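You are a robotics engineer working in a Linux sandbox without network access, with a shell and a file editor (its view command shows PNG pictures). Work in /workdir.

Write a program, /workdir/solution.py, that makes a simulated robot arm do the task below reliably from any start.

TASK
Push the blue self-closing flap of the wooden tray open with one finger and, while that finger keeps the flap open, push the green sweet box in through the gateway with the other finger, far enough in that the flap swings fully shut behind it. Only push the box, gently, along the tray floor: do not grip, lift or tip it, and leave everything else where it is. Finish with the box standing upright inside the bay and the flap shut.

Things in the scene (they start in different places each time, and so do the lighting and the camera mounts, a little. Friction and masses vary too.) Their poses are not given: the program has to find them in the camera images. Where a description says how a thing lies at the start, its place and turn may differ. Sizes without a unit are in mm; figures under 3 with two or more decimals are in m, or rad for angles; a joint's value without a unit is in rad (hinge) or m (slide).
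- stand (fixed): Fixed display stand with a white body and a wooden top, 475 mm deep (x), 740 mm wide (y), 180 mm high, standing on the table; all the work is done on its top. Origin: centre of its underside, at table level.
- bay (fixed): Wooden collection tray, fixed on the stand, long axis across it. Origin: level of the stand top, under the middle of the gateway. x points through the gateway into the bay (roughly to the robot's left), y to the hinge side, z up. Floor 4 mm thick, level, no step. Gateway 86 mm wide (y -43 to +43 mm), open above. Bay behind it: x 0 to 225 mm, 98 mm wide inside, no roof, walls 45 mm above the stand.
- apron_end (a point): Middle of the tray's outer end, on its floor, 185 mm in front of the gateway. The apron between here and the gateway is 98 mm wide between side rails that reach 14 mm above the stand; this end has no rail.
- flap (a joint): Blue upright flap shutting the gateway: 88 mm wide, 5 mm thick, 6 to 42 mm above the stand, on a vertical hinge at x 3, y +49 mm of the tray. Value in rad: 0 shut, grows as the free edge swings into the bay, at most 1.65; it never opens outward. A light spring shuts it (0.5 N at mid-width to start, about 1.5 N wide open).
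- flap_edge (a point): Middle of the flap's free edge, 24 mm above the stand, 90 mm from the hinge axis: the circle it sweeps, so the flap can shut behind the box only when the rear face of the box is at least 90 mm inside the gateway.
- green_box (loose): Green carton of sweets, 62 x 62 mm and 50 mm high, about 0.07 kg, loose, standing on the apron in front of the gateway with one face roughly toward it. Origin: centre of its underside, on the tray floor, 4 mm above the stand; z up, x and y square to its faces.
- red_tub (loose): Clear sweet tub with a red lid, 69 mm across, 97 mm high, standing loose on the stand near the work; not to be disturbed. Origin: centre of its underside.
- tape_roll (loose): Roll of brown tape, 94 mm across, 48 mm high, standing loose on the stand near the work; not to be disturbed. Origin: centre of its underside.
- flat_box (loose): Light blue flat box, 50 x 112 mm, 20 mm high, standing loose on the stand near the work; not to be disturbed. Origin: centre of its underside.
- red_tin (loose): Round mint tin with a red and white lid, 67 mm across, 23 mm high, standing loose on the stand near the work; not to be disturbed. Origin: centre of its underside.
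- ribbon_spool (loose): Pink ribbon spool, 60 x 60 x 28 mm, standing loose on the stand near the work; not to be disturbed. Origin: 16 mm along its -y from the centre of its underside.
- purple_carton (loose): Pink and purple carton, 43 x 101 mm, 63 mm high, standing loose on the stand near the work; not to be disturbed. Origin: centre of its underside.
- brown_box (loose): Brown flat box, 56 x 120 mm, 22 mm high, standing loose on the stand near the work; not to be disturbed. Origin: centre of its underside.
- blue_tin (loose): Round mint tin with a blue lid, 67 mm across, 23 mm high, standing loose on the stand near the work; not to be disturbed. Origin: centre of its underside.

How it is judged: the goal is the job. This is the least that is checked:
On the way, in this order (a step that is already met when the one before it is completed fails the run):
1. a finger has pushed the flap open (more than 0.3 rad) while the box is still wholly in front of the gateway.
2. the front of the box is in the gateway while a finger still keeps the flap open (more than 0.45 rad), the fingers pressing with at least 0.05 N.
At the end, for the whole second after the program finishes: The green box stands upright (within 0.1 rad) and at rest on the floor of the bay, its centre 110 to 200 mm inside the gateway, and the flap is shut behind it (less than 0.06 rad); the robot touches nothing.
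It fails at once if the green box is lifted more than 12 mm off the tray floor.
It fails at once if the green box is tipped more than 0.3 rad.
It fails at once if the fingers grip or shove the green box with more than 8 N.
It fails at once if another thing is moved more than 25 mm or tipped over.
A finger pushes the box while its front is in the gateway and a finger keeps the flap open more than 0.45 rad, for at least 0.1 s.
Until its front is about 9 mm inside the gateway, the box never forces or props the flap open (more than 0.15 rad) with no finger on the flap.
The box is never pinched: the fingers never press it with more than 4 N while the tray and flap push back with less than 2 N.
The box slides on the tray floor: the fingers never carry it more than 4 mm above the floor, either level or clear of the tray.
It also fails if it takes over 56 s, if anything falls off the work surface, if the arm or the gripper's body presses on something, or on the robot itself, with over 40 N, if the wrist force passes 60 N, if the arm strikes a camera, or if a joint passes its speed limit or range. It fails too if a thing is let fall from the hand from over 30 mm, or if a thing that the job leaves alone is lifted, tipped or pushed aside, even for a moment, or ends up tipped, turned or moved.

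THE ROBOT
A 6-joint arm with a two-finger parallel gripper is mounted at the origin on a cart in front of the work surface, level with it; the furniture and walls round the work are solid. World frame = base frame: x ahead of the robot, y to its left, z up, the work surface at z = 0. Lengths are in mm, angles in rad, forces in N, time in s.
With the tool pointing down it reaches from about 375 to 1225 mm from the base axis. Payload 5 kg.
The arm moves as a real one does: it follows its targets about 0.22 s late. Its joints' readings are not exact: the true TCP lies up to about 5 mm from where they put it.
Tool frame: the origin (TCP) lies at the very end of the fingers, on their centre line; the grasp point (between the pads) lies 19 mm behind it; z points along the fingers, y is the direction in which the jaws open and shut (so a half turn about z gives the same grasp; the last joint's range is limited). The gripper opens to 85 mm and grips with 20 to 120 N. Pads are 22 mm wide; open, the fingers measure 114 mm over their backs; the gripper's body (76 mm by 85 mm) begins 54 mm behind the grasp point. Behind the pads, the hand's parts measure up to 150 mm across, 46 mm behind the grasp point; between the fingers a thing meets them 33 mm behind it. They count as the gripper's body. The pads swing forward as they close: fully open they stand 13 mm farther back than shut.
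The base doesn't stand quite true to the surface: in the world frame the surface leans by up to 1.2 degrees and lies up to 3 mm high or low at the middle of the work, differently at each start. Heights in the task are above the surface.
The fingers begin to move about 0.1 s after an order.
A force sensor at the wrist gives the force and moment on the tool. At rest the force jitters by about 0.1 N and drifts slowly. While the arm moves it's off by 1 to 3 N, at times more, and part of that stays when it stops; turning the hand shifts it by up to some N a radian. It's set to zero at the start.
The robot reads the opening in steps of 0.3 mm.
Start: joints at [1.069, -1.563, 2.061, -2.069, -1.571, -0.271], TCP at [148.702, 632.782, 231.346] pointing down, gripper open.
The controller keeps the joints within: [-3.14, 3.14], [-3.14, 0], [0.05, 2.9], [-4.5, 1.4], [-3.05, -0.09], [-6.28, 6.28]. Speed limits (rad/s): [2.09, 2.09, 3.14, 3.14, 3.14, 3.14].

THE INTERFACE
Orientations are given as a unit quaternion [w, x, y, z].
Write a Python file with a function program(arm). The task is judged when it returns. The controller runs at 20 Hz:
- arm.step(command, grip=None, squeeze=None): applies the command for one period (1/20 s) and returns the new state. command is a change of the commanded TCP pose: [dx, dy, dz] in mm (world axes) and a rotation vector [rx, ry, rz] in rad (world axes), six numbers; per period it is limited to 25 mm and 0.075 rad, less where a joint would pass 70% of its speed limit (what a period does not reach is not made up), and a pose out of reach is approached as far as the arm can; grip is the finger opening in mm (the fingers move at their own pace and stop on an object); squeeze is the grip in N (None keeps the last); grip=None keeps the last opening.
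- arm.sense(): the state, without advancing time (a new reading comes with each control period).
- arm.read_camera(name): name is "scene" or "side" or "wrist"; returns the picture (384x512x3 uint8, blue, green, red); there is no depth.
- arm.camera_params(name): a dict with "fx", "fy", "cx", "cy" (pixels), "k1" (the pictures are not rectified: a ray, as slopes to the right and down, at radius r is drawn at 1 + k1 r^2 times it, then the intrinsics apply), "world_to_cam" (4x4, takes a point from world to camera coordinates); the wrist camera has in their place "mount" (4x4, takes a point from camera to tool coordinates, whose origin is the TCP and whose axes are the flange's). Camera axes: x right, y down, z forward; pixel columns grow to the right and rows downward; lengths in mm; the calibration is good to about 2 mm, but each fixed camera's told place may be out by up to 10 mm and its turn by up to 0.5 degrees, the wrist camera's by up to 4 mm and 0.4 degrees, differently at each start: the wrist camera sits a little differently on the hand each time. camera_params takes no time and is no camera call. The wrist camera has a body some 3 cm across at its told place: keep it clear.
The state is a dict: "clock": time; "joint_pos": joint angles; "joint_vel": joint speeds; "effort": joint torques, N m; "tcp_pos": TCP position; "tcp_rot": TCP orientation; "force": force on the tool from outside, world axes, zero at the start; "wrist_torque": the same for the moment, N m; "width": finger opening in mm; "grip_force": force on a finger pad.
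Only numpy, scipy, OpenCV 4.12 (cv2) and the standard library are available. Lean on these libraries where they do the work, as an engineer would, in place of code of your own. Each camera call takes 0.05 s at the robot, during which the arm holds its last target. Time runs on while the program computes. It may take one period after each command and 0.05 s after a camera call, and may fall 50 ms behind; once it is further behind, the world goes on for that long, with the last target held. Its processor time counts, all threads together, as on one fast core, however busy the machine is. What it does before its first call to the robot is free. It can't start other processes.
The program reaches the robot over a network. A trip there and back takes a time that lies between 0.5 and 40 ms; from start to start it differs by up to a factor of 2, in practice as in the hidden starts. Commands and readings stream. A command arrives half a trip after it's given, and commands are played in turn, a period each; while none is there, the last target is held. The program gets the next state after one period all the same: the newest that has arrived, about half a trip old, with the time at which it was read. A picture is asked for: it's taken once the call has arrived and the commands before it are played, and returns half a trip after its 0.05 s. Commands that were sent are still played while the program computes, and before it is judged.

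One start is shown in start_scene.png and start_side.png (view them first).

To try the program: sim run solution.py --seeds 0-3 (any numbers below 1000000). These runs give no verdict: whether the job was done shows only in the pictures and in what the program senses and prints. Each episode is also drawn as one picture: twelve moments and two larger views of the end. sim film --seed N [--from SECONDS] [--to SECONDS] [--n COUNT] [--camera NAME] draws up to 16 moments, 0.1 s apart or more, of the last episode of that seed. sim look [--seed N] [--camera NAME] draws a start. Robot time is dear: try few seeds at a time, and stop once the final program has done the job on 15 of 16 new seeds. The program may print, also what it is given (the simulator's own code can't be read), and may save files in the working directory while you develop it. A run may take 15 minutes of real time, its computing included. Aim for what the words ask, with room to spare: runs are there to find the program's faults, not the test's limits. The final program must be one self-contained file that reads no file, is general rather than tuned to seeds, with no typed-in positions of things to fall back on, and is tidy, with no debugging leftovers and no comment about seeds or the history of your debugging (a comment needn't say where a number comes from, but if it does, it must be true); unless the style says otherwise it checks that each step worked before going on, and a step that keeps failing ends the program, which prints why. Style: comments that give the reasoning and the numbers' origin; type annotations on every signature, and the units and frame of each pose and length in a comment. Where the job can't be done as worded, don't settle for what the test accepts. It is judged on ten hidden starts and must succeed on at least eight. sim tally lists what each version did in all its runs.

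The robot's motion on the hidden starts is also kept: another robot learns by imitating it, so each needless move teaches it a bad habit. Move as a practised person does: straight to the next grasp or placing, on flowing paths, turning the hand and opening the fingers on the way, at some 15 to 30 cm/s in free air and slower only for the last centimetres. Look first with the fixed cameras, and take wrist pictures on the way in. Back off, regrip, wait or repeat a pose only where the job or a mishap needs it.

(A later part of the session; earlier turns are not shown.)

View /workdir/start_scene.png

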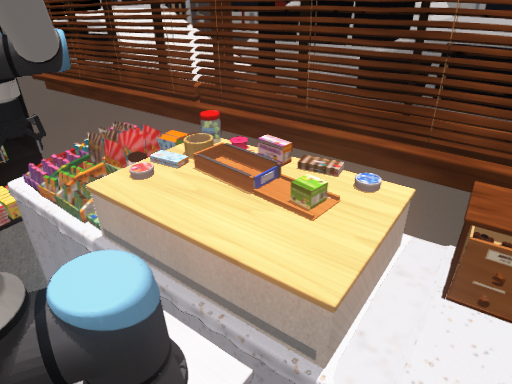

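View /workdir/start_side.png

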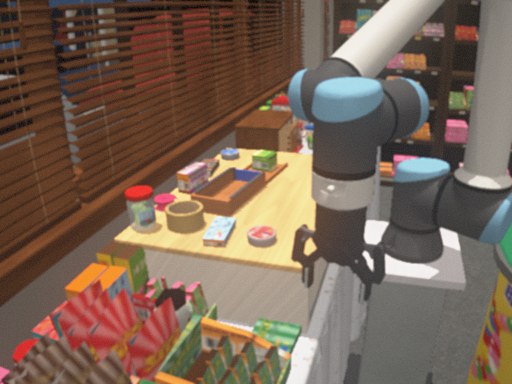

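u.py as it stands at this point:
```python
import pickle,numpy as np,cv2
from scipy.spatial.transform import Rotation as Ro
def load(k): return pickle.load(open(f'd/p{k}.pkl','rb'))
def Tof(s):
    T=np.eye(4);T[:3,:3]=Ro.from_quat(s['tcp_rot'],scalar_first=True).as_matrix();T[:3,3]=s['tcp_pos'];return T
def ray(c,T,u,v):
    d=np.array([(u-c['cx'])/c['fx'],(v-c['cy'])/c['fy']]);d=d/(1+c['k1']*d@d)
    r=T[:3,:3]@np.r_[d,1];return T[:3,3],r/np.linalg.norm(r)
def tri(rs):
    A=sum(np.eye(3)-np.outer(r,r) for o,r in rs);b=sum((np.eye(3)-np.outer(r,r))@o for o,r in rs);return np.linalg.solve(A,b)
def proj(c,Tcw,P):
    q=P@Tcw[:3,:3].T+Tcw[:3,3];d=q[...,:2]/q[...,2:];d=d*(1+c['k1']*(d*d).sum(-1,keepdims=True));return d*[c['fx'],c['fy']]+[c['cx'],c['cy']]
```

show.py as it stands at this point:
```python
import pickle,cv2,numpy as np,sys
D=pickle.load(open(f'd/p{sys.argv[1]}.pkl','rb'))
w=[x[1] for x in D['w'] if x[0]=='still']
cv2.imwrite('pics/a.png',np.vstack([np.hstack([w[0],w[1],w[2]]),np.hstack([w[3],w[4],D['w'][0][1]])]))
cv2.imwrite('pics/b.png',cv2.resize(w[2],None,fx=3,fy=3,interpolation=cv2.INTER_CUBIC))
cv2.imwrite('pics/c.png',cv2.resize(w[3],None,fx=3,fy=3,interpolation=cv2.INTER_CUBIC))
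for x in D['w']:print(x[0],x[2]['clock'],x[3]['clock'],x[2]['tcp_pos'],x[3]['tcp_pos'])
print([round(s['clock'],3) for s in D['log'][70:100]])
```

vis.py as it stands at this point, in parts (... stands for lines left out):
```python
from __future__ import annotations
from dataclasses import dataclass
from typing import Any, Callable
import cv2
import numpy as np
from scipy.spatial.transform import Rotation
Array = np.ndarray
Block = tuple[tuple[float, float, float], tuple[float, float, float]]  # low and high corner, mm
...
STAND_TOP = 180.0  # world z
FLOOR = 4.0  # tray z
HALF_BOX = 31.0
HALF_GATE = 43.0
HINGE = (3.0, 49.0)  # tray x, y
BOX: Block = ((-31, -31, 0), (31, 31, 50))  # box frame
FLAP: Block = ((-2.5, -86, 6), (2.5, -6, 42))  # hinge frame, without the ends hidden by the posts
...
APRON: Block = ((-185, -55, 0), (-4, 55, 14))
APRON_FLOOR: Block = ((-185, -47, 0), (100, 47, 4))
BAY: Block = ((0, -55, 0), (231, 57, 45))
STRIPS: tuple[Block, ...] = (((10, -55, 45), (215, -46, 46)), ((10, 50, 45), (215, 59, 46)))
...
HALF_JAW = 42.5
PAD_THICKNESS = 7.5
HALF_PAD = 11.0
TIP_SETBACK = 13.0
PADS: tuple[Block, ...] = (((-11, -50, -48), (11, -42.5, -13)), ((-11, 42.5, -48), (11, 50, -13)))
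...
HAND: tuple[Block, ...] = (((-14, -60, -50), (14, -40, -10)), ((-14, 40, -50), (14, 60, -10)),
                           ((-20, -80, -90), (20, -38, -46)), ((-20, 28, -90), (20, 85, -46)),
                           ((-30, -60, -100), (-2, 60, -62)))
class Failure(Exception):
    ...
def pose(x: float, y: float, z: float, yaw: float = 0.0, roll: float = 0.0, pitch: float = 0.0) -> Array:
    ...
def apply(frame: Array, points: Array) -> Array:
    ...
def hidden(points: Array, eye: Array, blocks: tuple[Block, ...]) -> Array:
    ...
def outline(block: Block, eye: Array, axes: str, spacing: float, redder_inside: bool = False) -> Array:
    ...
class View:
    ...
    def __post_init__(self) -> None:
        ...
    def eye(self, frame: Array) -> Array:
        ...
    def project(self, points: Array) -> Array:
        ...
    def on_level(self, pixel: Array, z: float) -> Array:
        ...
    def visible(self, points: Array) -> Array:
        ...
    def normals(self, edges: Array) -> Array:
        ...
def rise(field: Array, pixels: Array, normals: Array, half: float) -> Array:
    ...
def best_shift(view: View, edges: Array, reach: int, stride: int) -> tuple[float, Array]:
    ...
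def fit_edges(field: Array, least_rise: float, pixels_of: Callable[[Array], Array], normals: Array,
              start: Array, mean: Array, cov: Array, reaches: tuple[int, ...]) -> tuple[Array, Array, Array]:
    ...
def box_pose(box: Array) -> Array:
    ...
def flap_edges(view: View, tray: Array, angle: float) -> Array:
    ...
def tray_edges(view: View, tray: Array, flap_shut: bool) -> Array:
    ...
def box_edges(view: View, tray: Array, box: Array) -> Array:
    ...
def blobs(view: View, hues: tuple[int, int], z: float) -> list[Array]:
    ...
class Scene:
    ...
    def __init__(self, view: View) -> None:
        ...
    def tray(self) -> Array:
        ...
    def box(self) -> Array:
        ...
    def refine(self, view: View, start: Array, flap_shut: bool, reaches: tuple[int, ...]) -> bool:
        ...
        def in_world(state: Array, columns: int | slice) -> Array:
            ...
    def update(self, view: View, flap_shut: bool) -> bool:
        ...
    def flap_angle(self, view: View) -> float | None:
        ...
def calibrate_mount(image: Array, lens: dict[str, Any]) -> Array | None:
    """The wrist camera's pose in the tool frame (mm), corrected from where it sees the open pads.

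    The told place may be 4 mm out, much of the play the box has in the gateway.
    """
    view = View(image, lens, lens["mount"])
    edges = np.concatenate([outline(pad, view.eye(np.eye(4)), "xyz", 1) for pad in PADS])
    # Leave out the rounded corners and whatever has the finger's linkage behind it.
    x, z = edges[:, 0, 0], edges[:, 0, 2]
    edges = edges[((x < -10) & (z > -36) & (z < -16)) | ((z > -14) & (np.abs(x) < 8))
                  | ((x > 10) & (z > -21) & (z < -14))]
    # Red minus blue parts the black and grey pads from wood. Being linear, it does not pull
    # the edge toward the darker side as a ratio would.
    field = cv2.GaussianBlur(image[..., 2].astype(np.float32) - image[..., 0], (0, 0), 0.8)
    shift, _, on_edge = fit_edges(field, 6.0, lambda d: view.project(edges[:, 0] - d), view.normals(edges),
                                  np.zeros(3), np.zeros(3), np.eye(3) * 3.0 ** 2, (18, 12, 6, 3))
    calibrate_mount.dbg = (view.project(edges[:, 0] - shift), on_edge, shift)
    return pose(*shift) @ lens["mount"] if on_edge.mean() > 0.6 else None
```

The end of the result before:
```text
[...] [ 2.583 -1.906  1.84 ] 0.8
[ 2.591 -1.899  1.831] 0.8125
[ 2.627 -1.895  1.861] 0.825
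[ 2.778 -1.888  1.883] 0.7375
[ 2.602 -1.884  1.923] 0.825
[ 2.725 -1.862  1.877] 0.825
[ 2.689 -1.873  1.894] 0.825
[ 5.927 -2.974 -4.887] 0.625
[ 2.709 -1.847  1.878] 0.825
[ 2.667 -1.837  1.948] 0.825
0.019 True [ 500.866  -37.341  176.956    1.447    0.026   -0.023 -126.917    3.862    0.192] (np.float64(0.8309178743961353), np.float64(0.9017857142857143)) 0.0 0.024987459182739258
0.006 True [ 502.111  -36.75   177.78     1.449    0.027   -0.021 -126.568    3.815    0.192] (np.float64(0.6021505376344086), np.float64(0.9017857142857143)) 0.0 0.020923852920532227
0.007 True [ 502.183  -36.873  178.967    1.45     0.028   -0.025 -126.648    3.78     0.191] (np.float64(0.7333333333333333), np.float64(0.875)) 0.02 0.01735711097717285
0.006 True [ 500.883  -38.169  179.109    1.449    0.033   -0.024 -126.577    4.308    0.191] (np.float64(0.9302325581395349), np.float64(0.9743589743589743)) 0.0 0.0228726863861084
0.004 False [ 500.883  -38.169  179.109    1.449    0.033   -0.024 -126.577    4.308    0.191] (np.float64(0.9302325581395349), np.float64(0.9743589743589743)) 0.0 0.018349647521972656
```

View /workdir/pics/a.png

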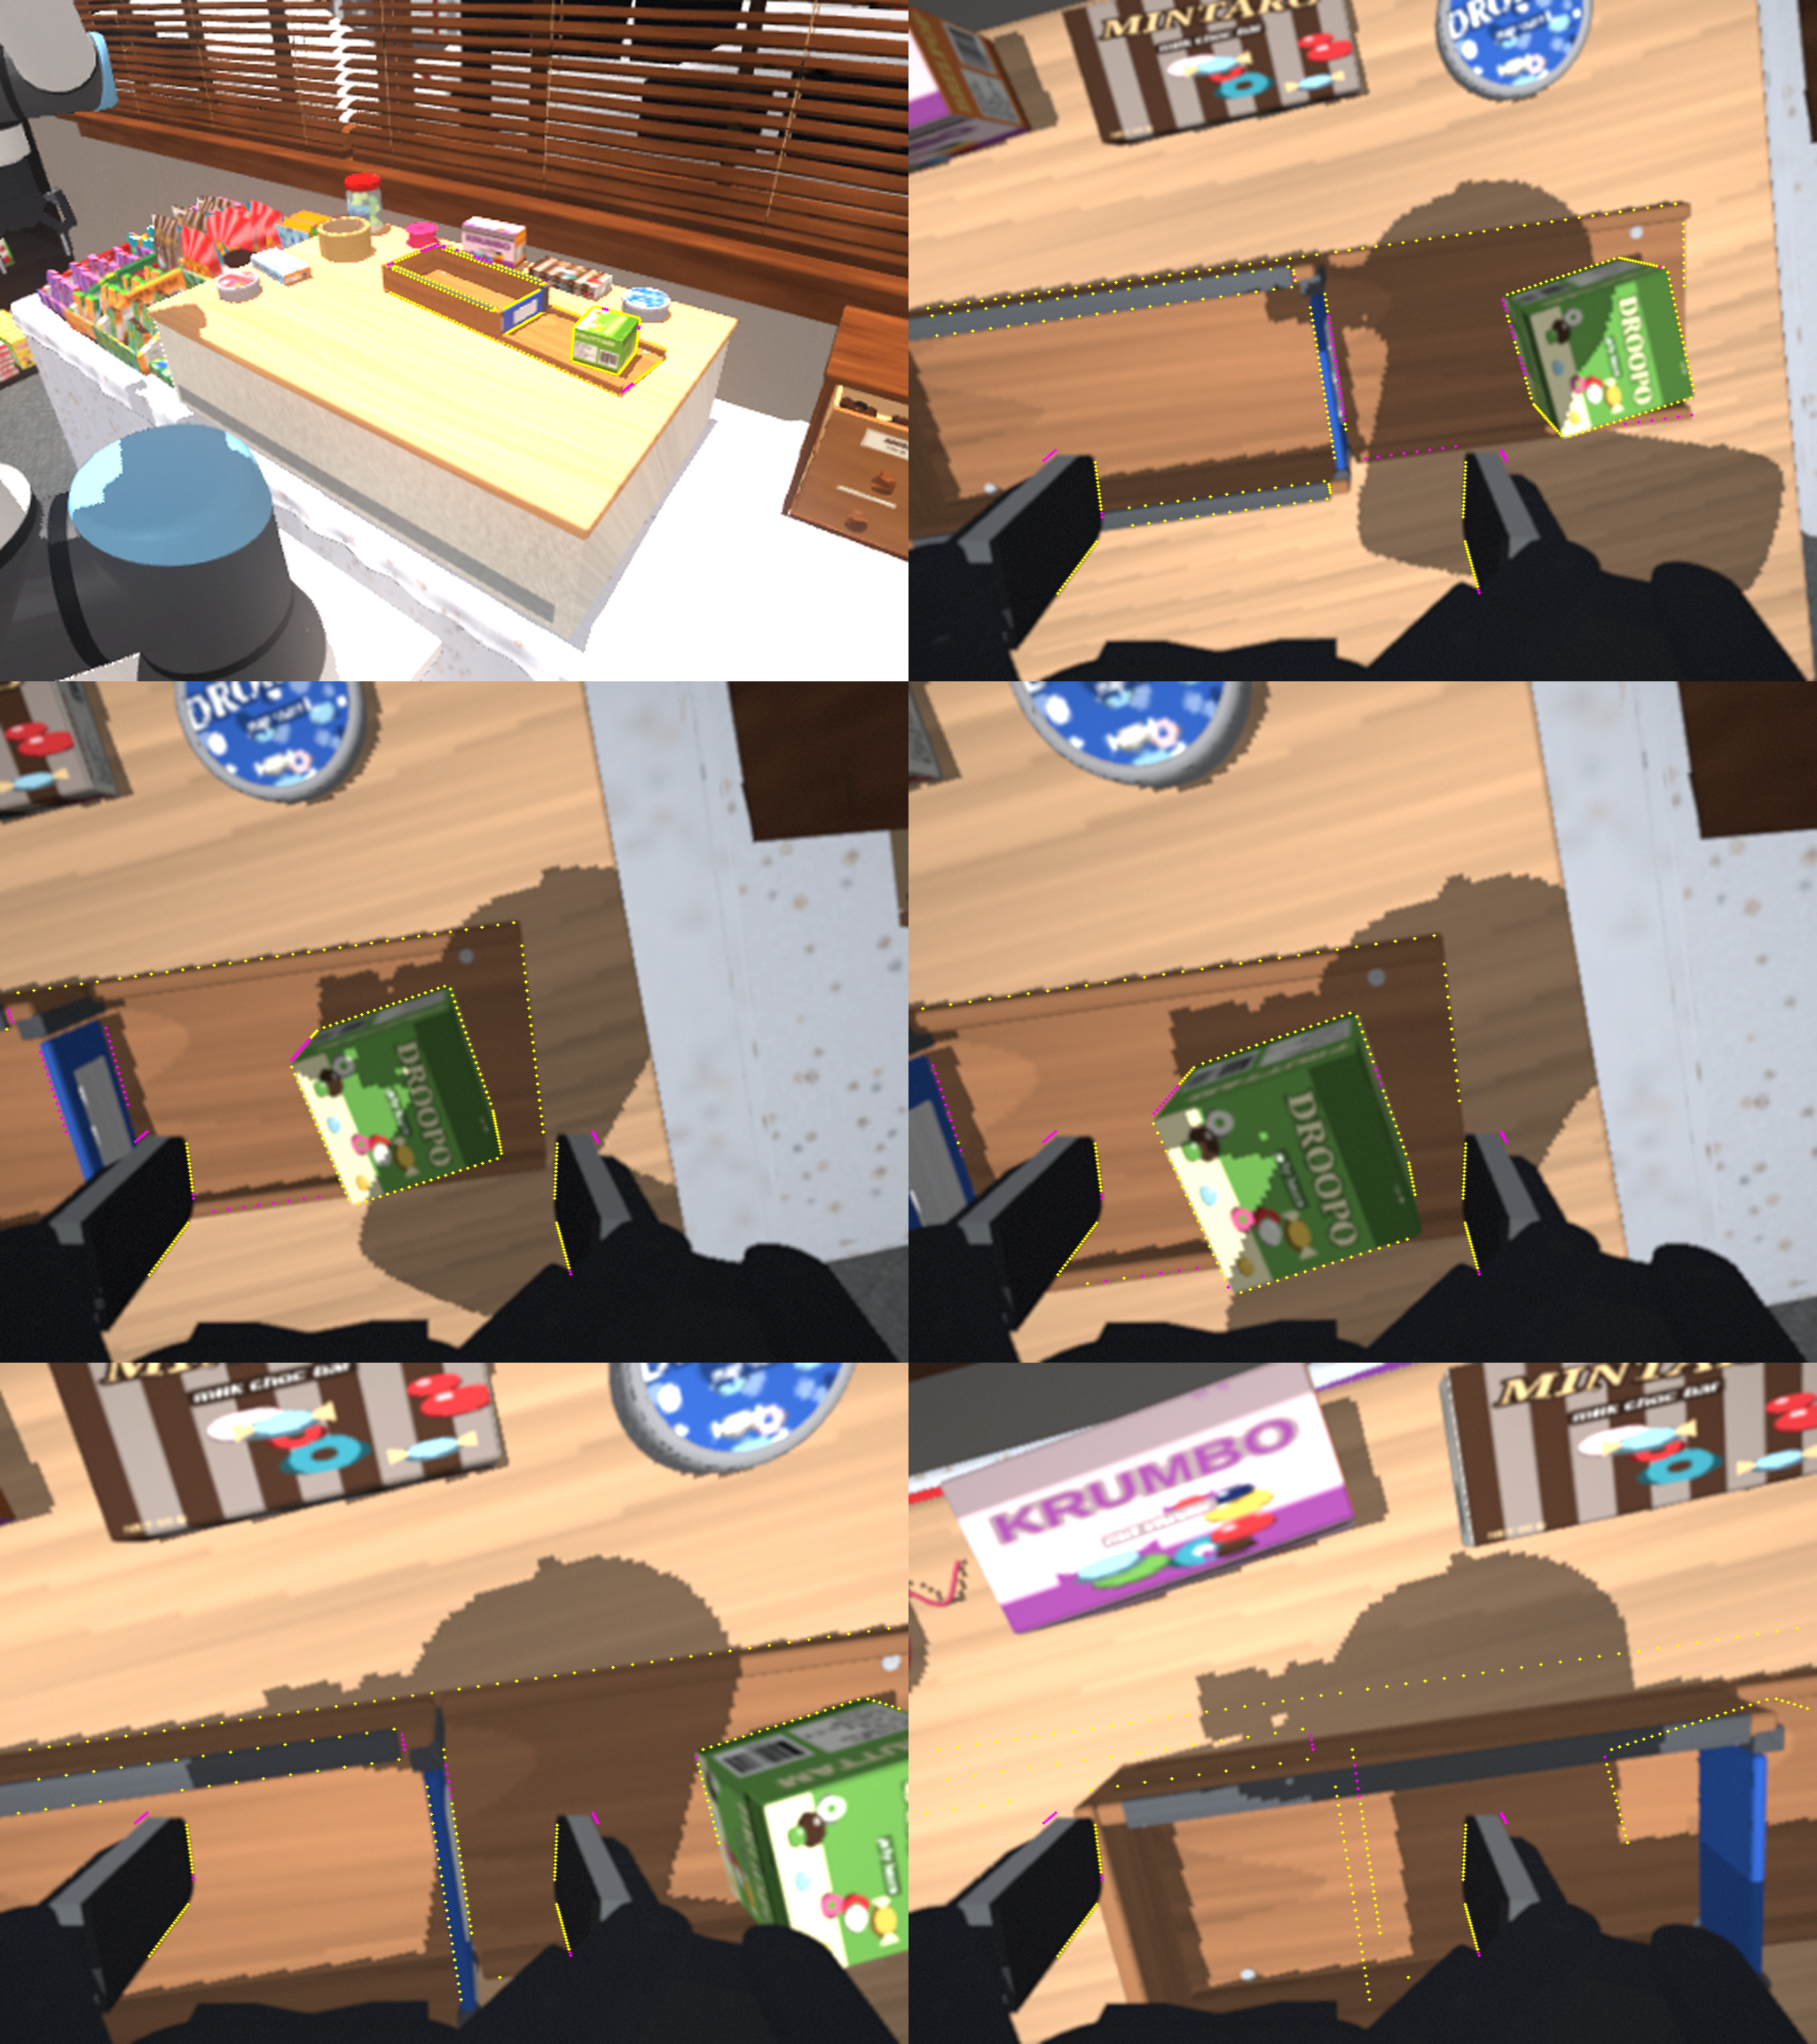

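```bash
cd /workdir; python3 - <<'E'
s=open('vis.py').read()
s=s.replace("""    edges = edges[((x < -10) & (z > -36) & (z < -16)) | ((z > -14) & (np.abs(x) < 8))
                  | ((x > 10) & (z > -21) & (z < -14))]""","""    edges = edges[((x < -10) & (z > -34) & (z < -17)) | ((z > -14) & (np.abs(x) < 7))]""")
s=s.replace("on_edge.mean() > 0.6 else","on_edge.mean() > 0.8 and np.linalg.norm(shift) < 7 else")
open('vis.py','w').write(s)
E
cat > mot.py <<'E'


# ----------------------------------------- Motion -----------------------------------------

PERIOD = 0.05  # s
# The tool's axes in a hand frame (x the way of the push, z up): pointing down, jaws along
# the push, the wrist camera on the side away from the hinge.
TOOL_DOWN = np.array([[0, -1, 0, 0], [-1, 0, 0, 0], [0, 0, -1, 0], [0, 0, 0, 1.0]])
TIP_HEIGHT = 27.0
CRUISE_Z = 330.0
GAP = 9.0
LANE = -6.0
TURN = 0.14
END_X = 142.0
PICTURE_AGE = 0.05


def ease(value: float, start: float, end: float) -> float:
    """Smooth step from 0 at start to 1 at end."""
    u = min(max((value - start) / (end - start), 0.0), 1.0)
    return u * u * (3 - 2 * u)


def tool_pose(state: dict[str, Any]) -> Array:
    """The tool's pose (world frame, mm) in a state of the arm."""
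    out = pose(*state["tcp_pos"])
    out[:3, :3] = Rotation.from_quat(np.roll(state["tcp_rot"], -1)).as_matrix()
    return out


def between(a: Array, b: Array, share: float) -> Array:
    """The pose a share of the way from a to b (same frame, mm)."""
    out = pose(*(a[:3, 3] + share * (b[:3, 3] - a[:3, 3])))
    turn = Rotation.from_matrix(b[:3, :3] @ a[:3, :3].T).as_rotvec()
    out[:3, :3] = Rotation.from_rotvec(share * turn).as_matrix() @ a[:3, :3]
    return out


def tool_for(pad: Array) -> Array:
    """The tool pose that puts the middle of the rear pad's lower edge at a pose (same frame, mm)."""
    return pad @ pose(HALF_JAW, 0, -TIP_SETBACK) @ TOOL_DOWN


def pad_of(tool: Array) -> Array:
    """The inverse of tool_for."""
    return tool @ np.linalg.inv(tool_for(np.eye(4)))


class Hand:
    """The arm, its commanded tool pose (world frame, mm) and its wrist camera."""

    def __init__(self, arm: Any) -> None:
        self.arm = arm
        self.state = arm.sense()
        self.target = tool_pose(self.state)
        self.lens = arm.camera_params("wrist")
        self.mount: Array | None = None

    def step(self, goal: Array) -> None:
        """Command one period toward a tool pose (world frame, mm), the fingers wide open."""
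        shift = goal[:3, 3] - self.target[:3, 3]
        turn = Rotation.from_matrix(goal[:3, :3] @ self.target[:3, :3].T).as_rotvec()
        # Well inside the controller's limits, which would drop part of the command unseen.
        share = 1 / max(1.0, np.linalg.norm(shift) / 18, np.linalg.norm(turn) / 0.05)
        self.state = self.arm.step(np.concatenate([shift, turn]) * share, 2 * HALF_JAW)
        self.target = between(self.target, goal, share)

    def look(self) -> View:
        """A wrist picture, taken on the move and placed between the readings round it."""
        before = self.arm.sense()
        image = self.arm.read_camera("wrist")
        self.state = after = self.arm.sense()
        span = max(after["clock"] - before["clock"], PERIOD)
        tool = between(tool_pose(after), tool_pose(before), PICTURE_AGE / span)
        if self.mount is None:
            self.mount = calibrate_mount(image, self.lens)
        return View(image, self.lens, tool @ (self.lens["mount"] if self.mount is None else self.mount), tool)


def pad_offset(box: Array) -> float:
    return float(np.clip(5.0 + 25 * min(box[2], 0) + 0.2 * (box[1] - LANE) * (box[2] < 0), 0.0, 5.0))


def straddle_pose(scene: Scene) -> Array:
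    pad = box_pose(scene.box) @ pose(-HALF_BOX - GAP, pad_offset(scene.box), TIP_HEIGHT - FLOOR)
    return scene.tray @ tool_for(pad)


def swing_in(hand: Hand, scene: Scene) -> None:
    start, goal = hand.target, straddle_pose(scene)
    radius, bearing = np.hypot(*start[:2, 3]), np.arctan2(start[1, 3], start[0, 3])
    length = radius * abs(np.arctan2(goal[1, 3], goal[0, 3]) - bearing)
    count = round((length / 290 + 1.1) / PERIOD)
    speed = np.array([ease(k, -1, 14) * ease(k, count, count - 30) for k in range(count)])
    progress = np.cumsum(speed) / speed.sum()
    for k in range(count + 14):
        if count - k in (20, 13, 6, 0):
            ok = scene.update(hand.look(), True)
            print(k, ok, scene.state, scene.dbg[2:])
        u = progress[min(k, count - 1)]
        goal = between(goal, straddle_pose(scene), 0.3)
        r = radius + (np.hypot(*goal[:2, 3]) - radius) * u ** 3
        b = bearing + (np.arctan2(goal[1, 3], goal[0, 3]) - bearing) * u
        z = (start[2, 3] + (CRUISE_Z - start[2, 3]) * ease(k, -1, 22)
             + (goal[2, 3] - CRUISE_Z) * ease(k, count - 20, count + 18))
        tool = between(start, goal, u)
        tool[:3, 3] = r * np.cos(b), r * np.sin(b), z
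        hand.step(tool)


def push(hand: Hand, scene: Scene) -> None:
    tray, box = scene.tray, scene.box.copy()
    offset = pad_offset(box)
    x0, y0, _ = apply(box_pose(box), np.array([-HALF_BOX, offset, 0]))
    x, _, z = (np.linalg.inv(tray) @ pad_of(hand.target))[:3, 3]
    speed, end = 0.0, END_X - HALF_BOX
    looks = list(LOOKS)
    while x < end:
        speed = min(speed + 80 * PERIOD, 70, np.sqrt(2 * 150 * (end - x)))
        x = min(x + speed * PERIOD, end)
        z += 0.4 * (TIP_HEIGHT - z)
        front = x + 2 * HALF_BOX
        steer = ease(x, x0, -2 * HALF_BOX)
        y = y0 + min(x - x0, 0) * box[2] + (LANE + offset - y0) * steer + (-12 - LANE - offset) * ease(front, 70, 130)
        yaw = box[2] * (1 - steer) + TURN * (ease(front, 10, 55) - ease(front, 68, 110))
        tray = between(tray, scene.tray, 0.2)
        hand.step(tray @ tool_for(pose(x, y, z, yaw)))
        if looks and front > looks[0]:
            looks.pop(0)
            view = hand.look()
            pad = np.linalg.inv(scene.tray) @ pad_of(view.tool)
            if pad[0, 3] > x0:
                scene.state[6] = pad[0, 3] + HALF_BOX
                scene.cov[6:, 6:] += np.diag([2, 5, 0.06]) ** 2
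            ok = scene.update(view, False)
            rel = np.linalg.inv(box_pose(scene.box)) @ np.linalg.inv(scene.tray) @ pad_of(view.tool)
            print(round(view.tool[0, 3]), ok, scene.state, np.array(scene.dbg[2:]), scene.flap_angle(view), 'pad', rel[:3, 3], round(np.arctan2(rel[1, 0], rel[0, 0]), 3))


LOOKS = (-40, -10, 20, 45, 65, 85, 110, 140, 170)


def withdraw(hand: Hand, scene: Scene) -> None:
    start = hand.target
    for k in range(1, 19):
        shift = scene.tray[:3, :3] @ (-8 * ease(k, 0, 5) - 25 * ease(k, 8, 18), 0, 100 * ease(k, 1, 18))
        hand.step(pose(*shift) @ start)
    for k in range(4):
        hand.step(hand.target)
    view = hand.look()
    scene.cov[6:, 6:] += np.diag([4, 4, 0.06]) ** 2
    print(scene.update(view, True), scene.state, scene.dbg[2:], scene.flap_angle(view))


def program(arm: Any) -> None:
    np.set_printoptions(precision=3, suppress=True, linewidth=200)
    lens = arm.camera_params("scene")
    scene = Scene(View(arm.read_camera("scene"), lens, np.linalg.inv(lens["world_to_cam"])))
    print(scene.state)
    hand = Hand(arm)
    swing_in(hand, scene)
    print(calibrate_mount.dbg[2], hand.mount is not None)
    push(hand, scene)
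    withdraw(hand, scene)
E
cat > wrap.py <<'E'


_program = program
class _Log:
    def __init__(s, arm): s.a=arm; s.D={'log':[], 'w':[], 'cmd':[], 'wrist':(None,arm.camera_params('wrist'))}
    def step(s,*a,**k):
        r=s.a.step(*a,**k); s.D['log'].append(r); s.D['cmd'].append(a[0]); return r
    def sense(s): return s.a.sense()
    def camera_params(s,n): return s.a.camera_params(n)
    def read_camera(s,n):
        b=s.a.sense(); im=s.a.read_camera(n)
        if n=='wrist': s.D['w'].append(('mov',im,b,s.a.sense()))
        else: s.D[n]=(im,s.a.camera_params(n))
        return im
def program(arm):
    import pickle, os
    L=_Log(arm); f=f'd/p{len(os.listdir("d"))}.pkl'; print(f)
    try: _program(L)
    finally: pickle.dump(L.D,open(f,'wb'))
E
cat vis.py mot.py wrap.py > dev.py; sim run dev.py --seeds 0
```

```text
seed 0: ran (13.67 s, 0.05 s of it while the program computed)
  peaks (forces smoothed over 0.04 s; joint_speed as a share of its limit): {'wrist_N': 1.49, 'joint_speed': 0.23}
  printed:
    d/p2.pkl
    [ 509.012  -42.076  180.656    1.421   -0.      -0.003 -128.244   -1.212    0.194]
    77 True [ 499.688  -37.016  177.825    1.45     0.037   -0.016 -128.396    4.195    0.166] (np.float64(0.8662790697674418), np.float64(1.0))
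    84 True [ 500.597  -36.574  177.535    1.451    0.039   -0.013 -126.986    3.61     0.18 ] (np.float64(0.8145695364238411), np.float64(1.0))
    91 True [ 501.354  -36.766  177.915    1.451    0.038   -0.016 -126.959    3.911    0.187] (np.float64(0.6933333333333334), np.float64(0.9107142857142857))
    97 True [ 501.722  -37.044  177.723    1.45     0.037   -0.018 -126.855    4.197    0.191] (np.float64(0.575), np.float64(0.9017857142857143))
    [ 2.392 -1.944  1.796] True
    487 True [501.688 -37.432 178.416   1.451   0.035  -0.018 -84.163   0.613   0.135] [0.932 0.92 ] 0.02 pad [-31.2     5.013  22.318] -0.024
    496 True [501.462 -36.816 178.411   1.451   0.032  -0.018 -53.53   -4.111   0.049] [0.974 0.946] 0.34 pad [-31.18    4.899  22.73 ] -0.021
    501 True [501.189 -37.146 178.26    1.451   0.03   -0.018 -24.897  -5.71    0.021] [1.    0.737] None pad [-31.22    4.85   23.121] -0.018
    501 True [500.905 -37.742 178.07    1.451   0.028  -0.017   4.035  -3.786   0.078] [0.925 0.756] None pad [-31.343   4.688  23.265] -0.001
    501 True [500.679 -38.049 177.799   1.451   0.027  -0.017  22.631  -1.605   0.14 ] [0.81  0.705] None pad [-31.408   4.461  23.469] -0.009
    504 False [500.679 -38.049 177.799   1.451   0.027  -0.017  42.095  -1.605   0.14 ] [0.766 0.221] None pad [-30.71    4.234  23.268] -0.014
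    515 True [500.336 -38.341 178.036   1.452   0.028  -0.017  67.923   0.129  -0.061] [0.884 0.5  ] None pad [-32.236  -8.376  22.908] 0.097
    525 False [500.336 -38.341 178.036   1.452   0.028  -0.017  97.193   0.129  -0.061] [0.883 0.477] None pad [-30.225 -13.67   22.907] 0.061
    529 False [500.336 -38.341 178.036   1.452   0.028  -0.017 127.956   0.129  -0.061] [0.889 0.469] 0.02 pad [-30.201 -14.06   22.984] 0.061
    True [499.583 -36.876 176.738   1.451   0.03   -0.017 139.973 -15.873  -0.001] (np.float64(0.8114285714285714), np.float64(0.9605263157894737)) 0.0
seed 0 drawn, picture: /workdir/pics/film_7_0.png
1 run
```

View /workdir/pics/film_7_0.png

```bash
cd /workdir; cat > show.py <<'E'
from u import *
import sys
D=load(sys.argv[1]);w=[cv2.convertScaleAbs(x[1],alpha=1.3) for x in D['w']]
while len(w)%4: w.append(w[0]*0)
cv2.imwrite('pics/a.png',np.vstack([np.hstack(w[k:k+4]) for k in range(0,len(w),4)]))
L=D['log']
print(' '.join(f"{np.linalg.norm(b['tcp_pos']-a['tcp_pos'])/(b['clock']-a['clock']):.0f}" for a,b in zip(L,L[1:])))
print(' '.join(f"{np.linalg.norm(b['force']):.1f}" for b in L[::2]))
E
python3 show.py 2
```

View /workdir/pics/a.png

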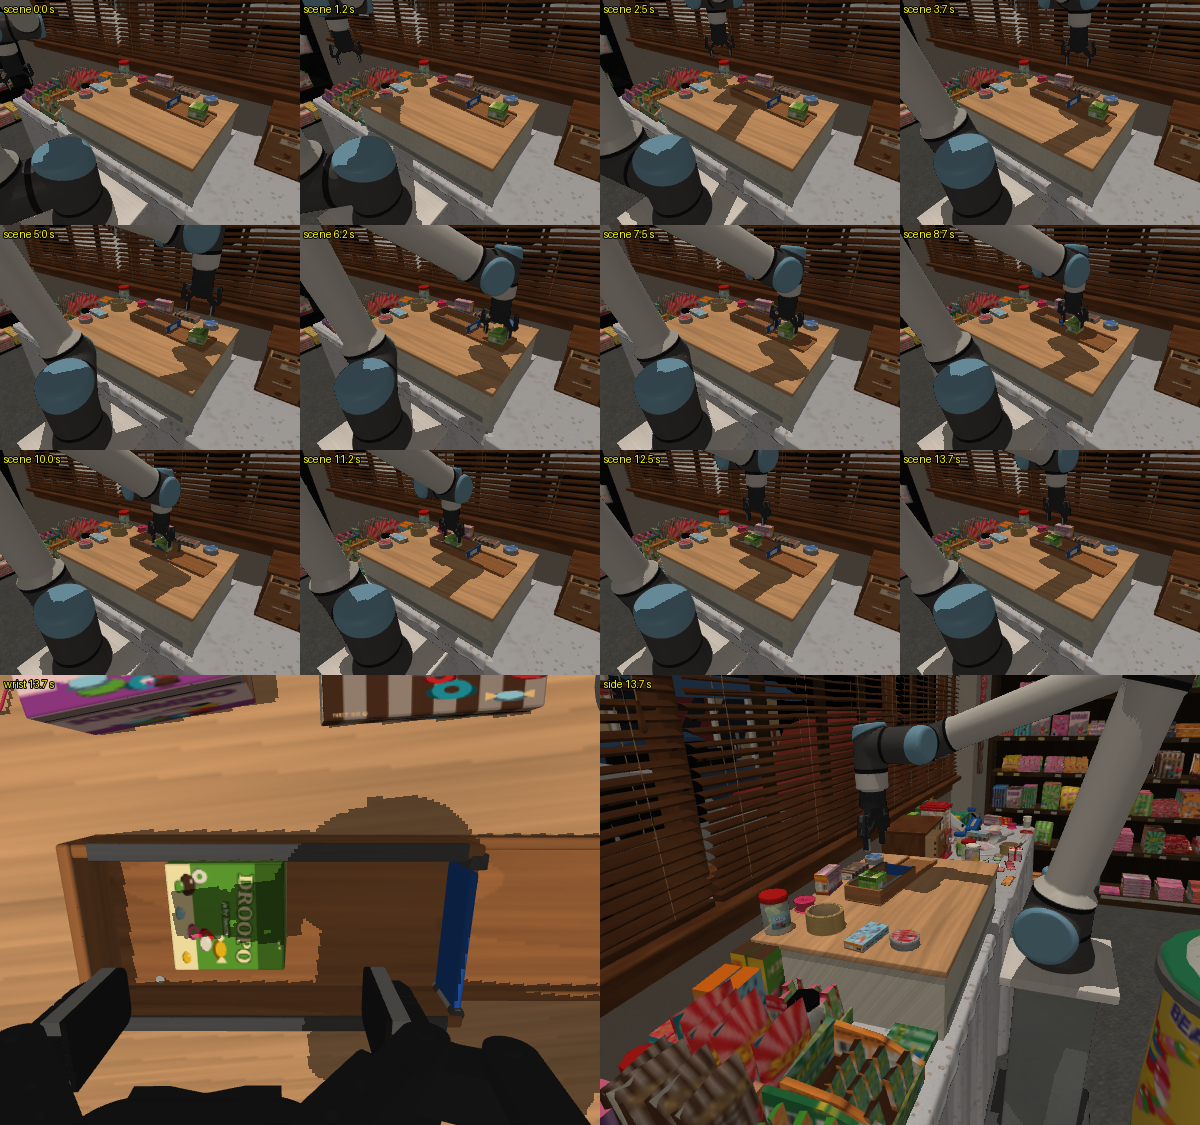

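```text
0 3 9 21 36 55 76 99 124 149 175 200 224 245 263 277 287 294 297 298 297 296 294 291 289 288 287 287 287 287 287 286 286 286 286 286 286 285 285 285 284 284 284 283 283 283 282 282 281 281 280 280 279 279 278 278 277 276 276 275 274 274 273 272 271 271 270 269 268 267 265 263 260 255 250 243 219 164 155 159 163 163 160 143 105 94 93 93 95 96 92 74 70 76 84 91 94 76 75 81 88 94 98 100 100 98 97 93 89 84 79 73 67 58 49 40 32 27 24 25 27 30 33 37 41 45 50 54 58 62 65 67 68 70 70 71 71 68 53 52 54 58 61 64 66 67 65 51 50 54 58 62 64 67 65 51 50 53 57 61 63 65 64 50 49 52 55 58 47 47 51 55 60 62 51 51 56 61 65 68 67 53 51 54 58 61 63 65 67 65 51 50 53 57 61 63 63 62 53 37 32 28 22 13 5 20 38 57 77 97 116 132 146 156 163 166 164 157 145 126 102 76 55
0.1 0.4 0.4 1.3 1.3 2.0 2.0 2.6 2.0 1.6 1.4 1.7 1.6 1.3 1.9 1.8 2.1 1.2 1.7 0.7 1.4 1.5 2.8 1.0 1.0 0.6 2.7 1.0 2.2 3.2 1.4 2.0 3.3 1.8 2.0 1.6 1.1 2.2 1.8 1.7 2.3 0.6 1.1 1.0 1.6 1.8 1.3 1.0 2.2 1.3 0.7 1.7 0.3 2.0 1.3 1.3 0.6 0.4 1.5 0.9 0.6 1.2 0.7 1.7 1.3 1.2 1.0 0.5 0.3 1.2 0.8 2.3 1.8 1.4 1.8 1.4 2.2 2.1 2.3 2.2 3.4 2.4 1.8 2.1 2.1 1.9 1.6 1.5 2.4 1.2 1.4 0.8 1.3 0.5 1.7 1.1 1.9 1.8 1.8 1.6 1.4 0.6 0.7 0.8 2.1 0.6 1.8 0.9 2.0 0.9 1.3 1.5
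```

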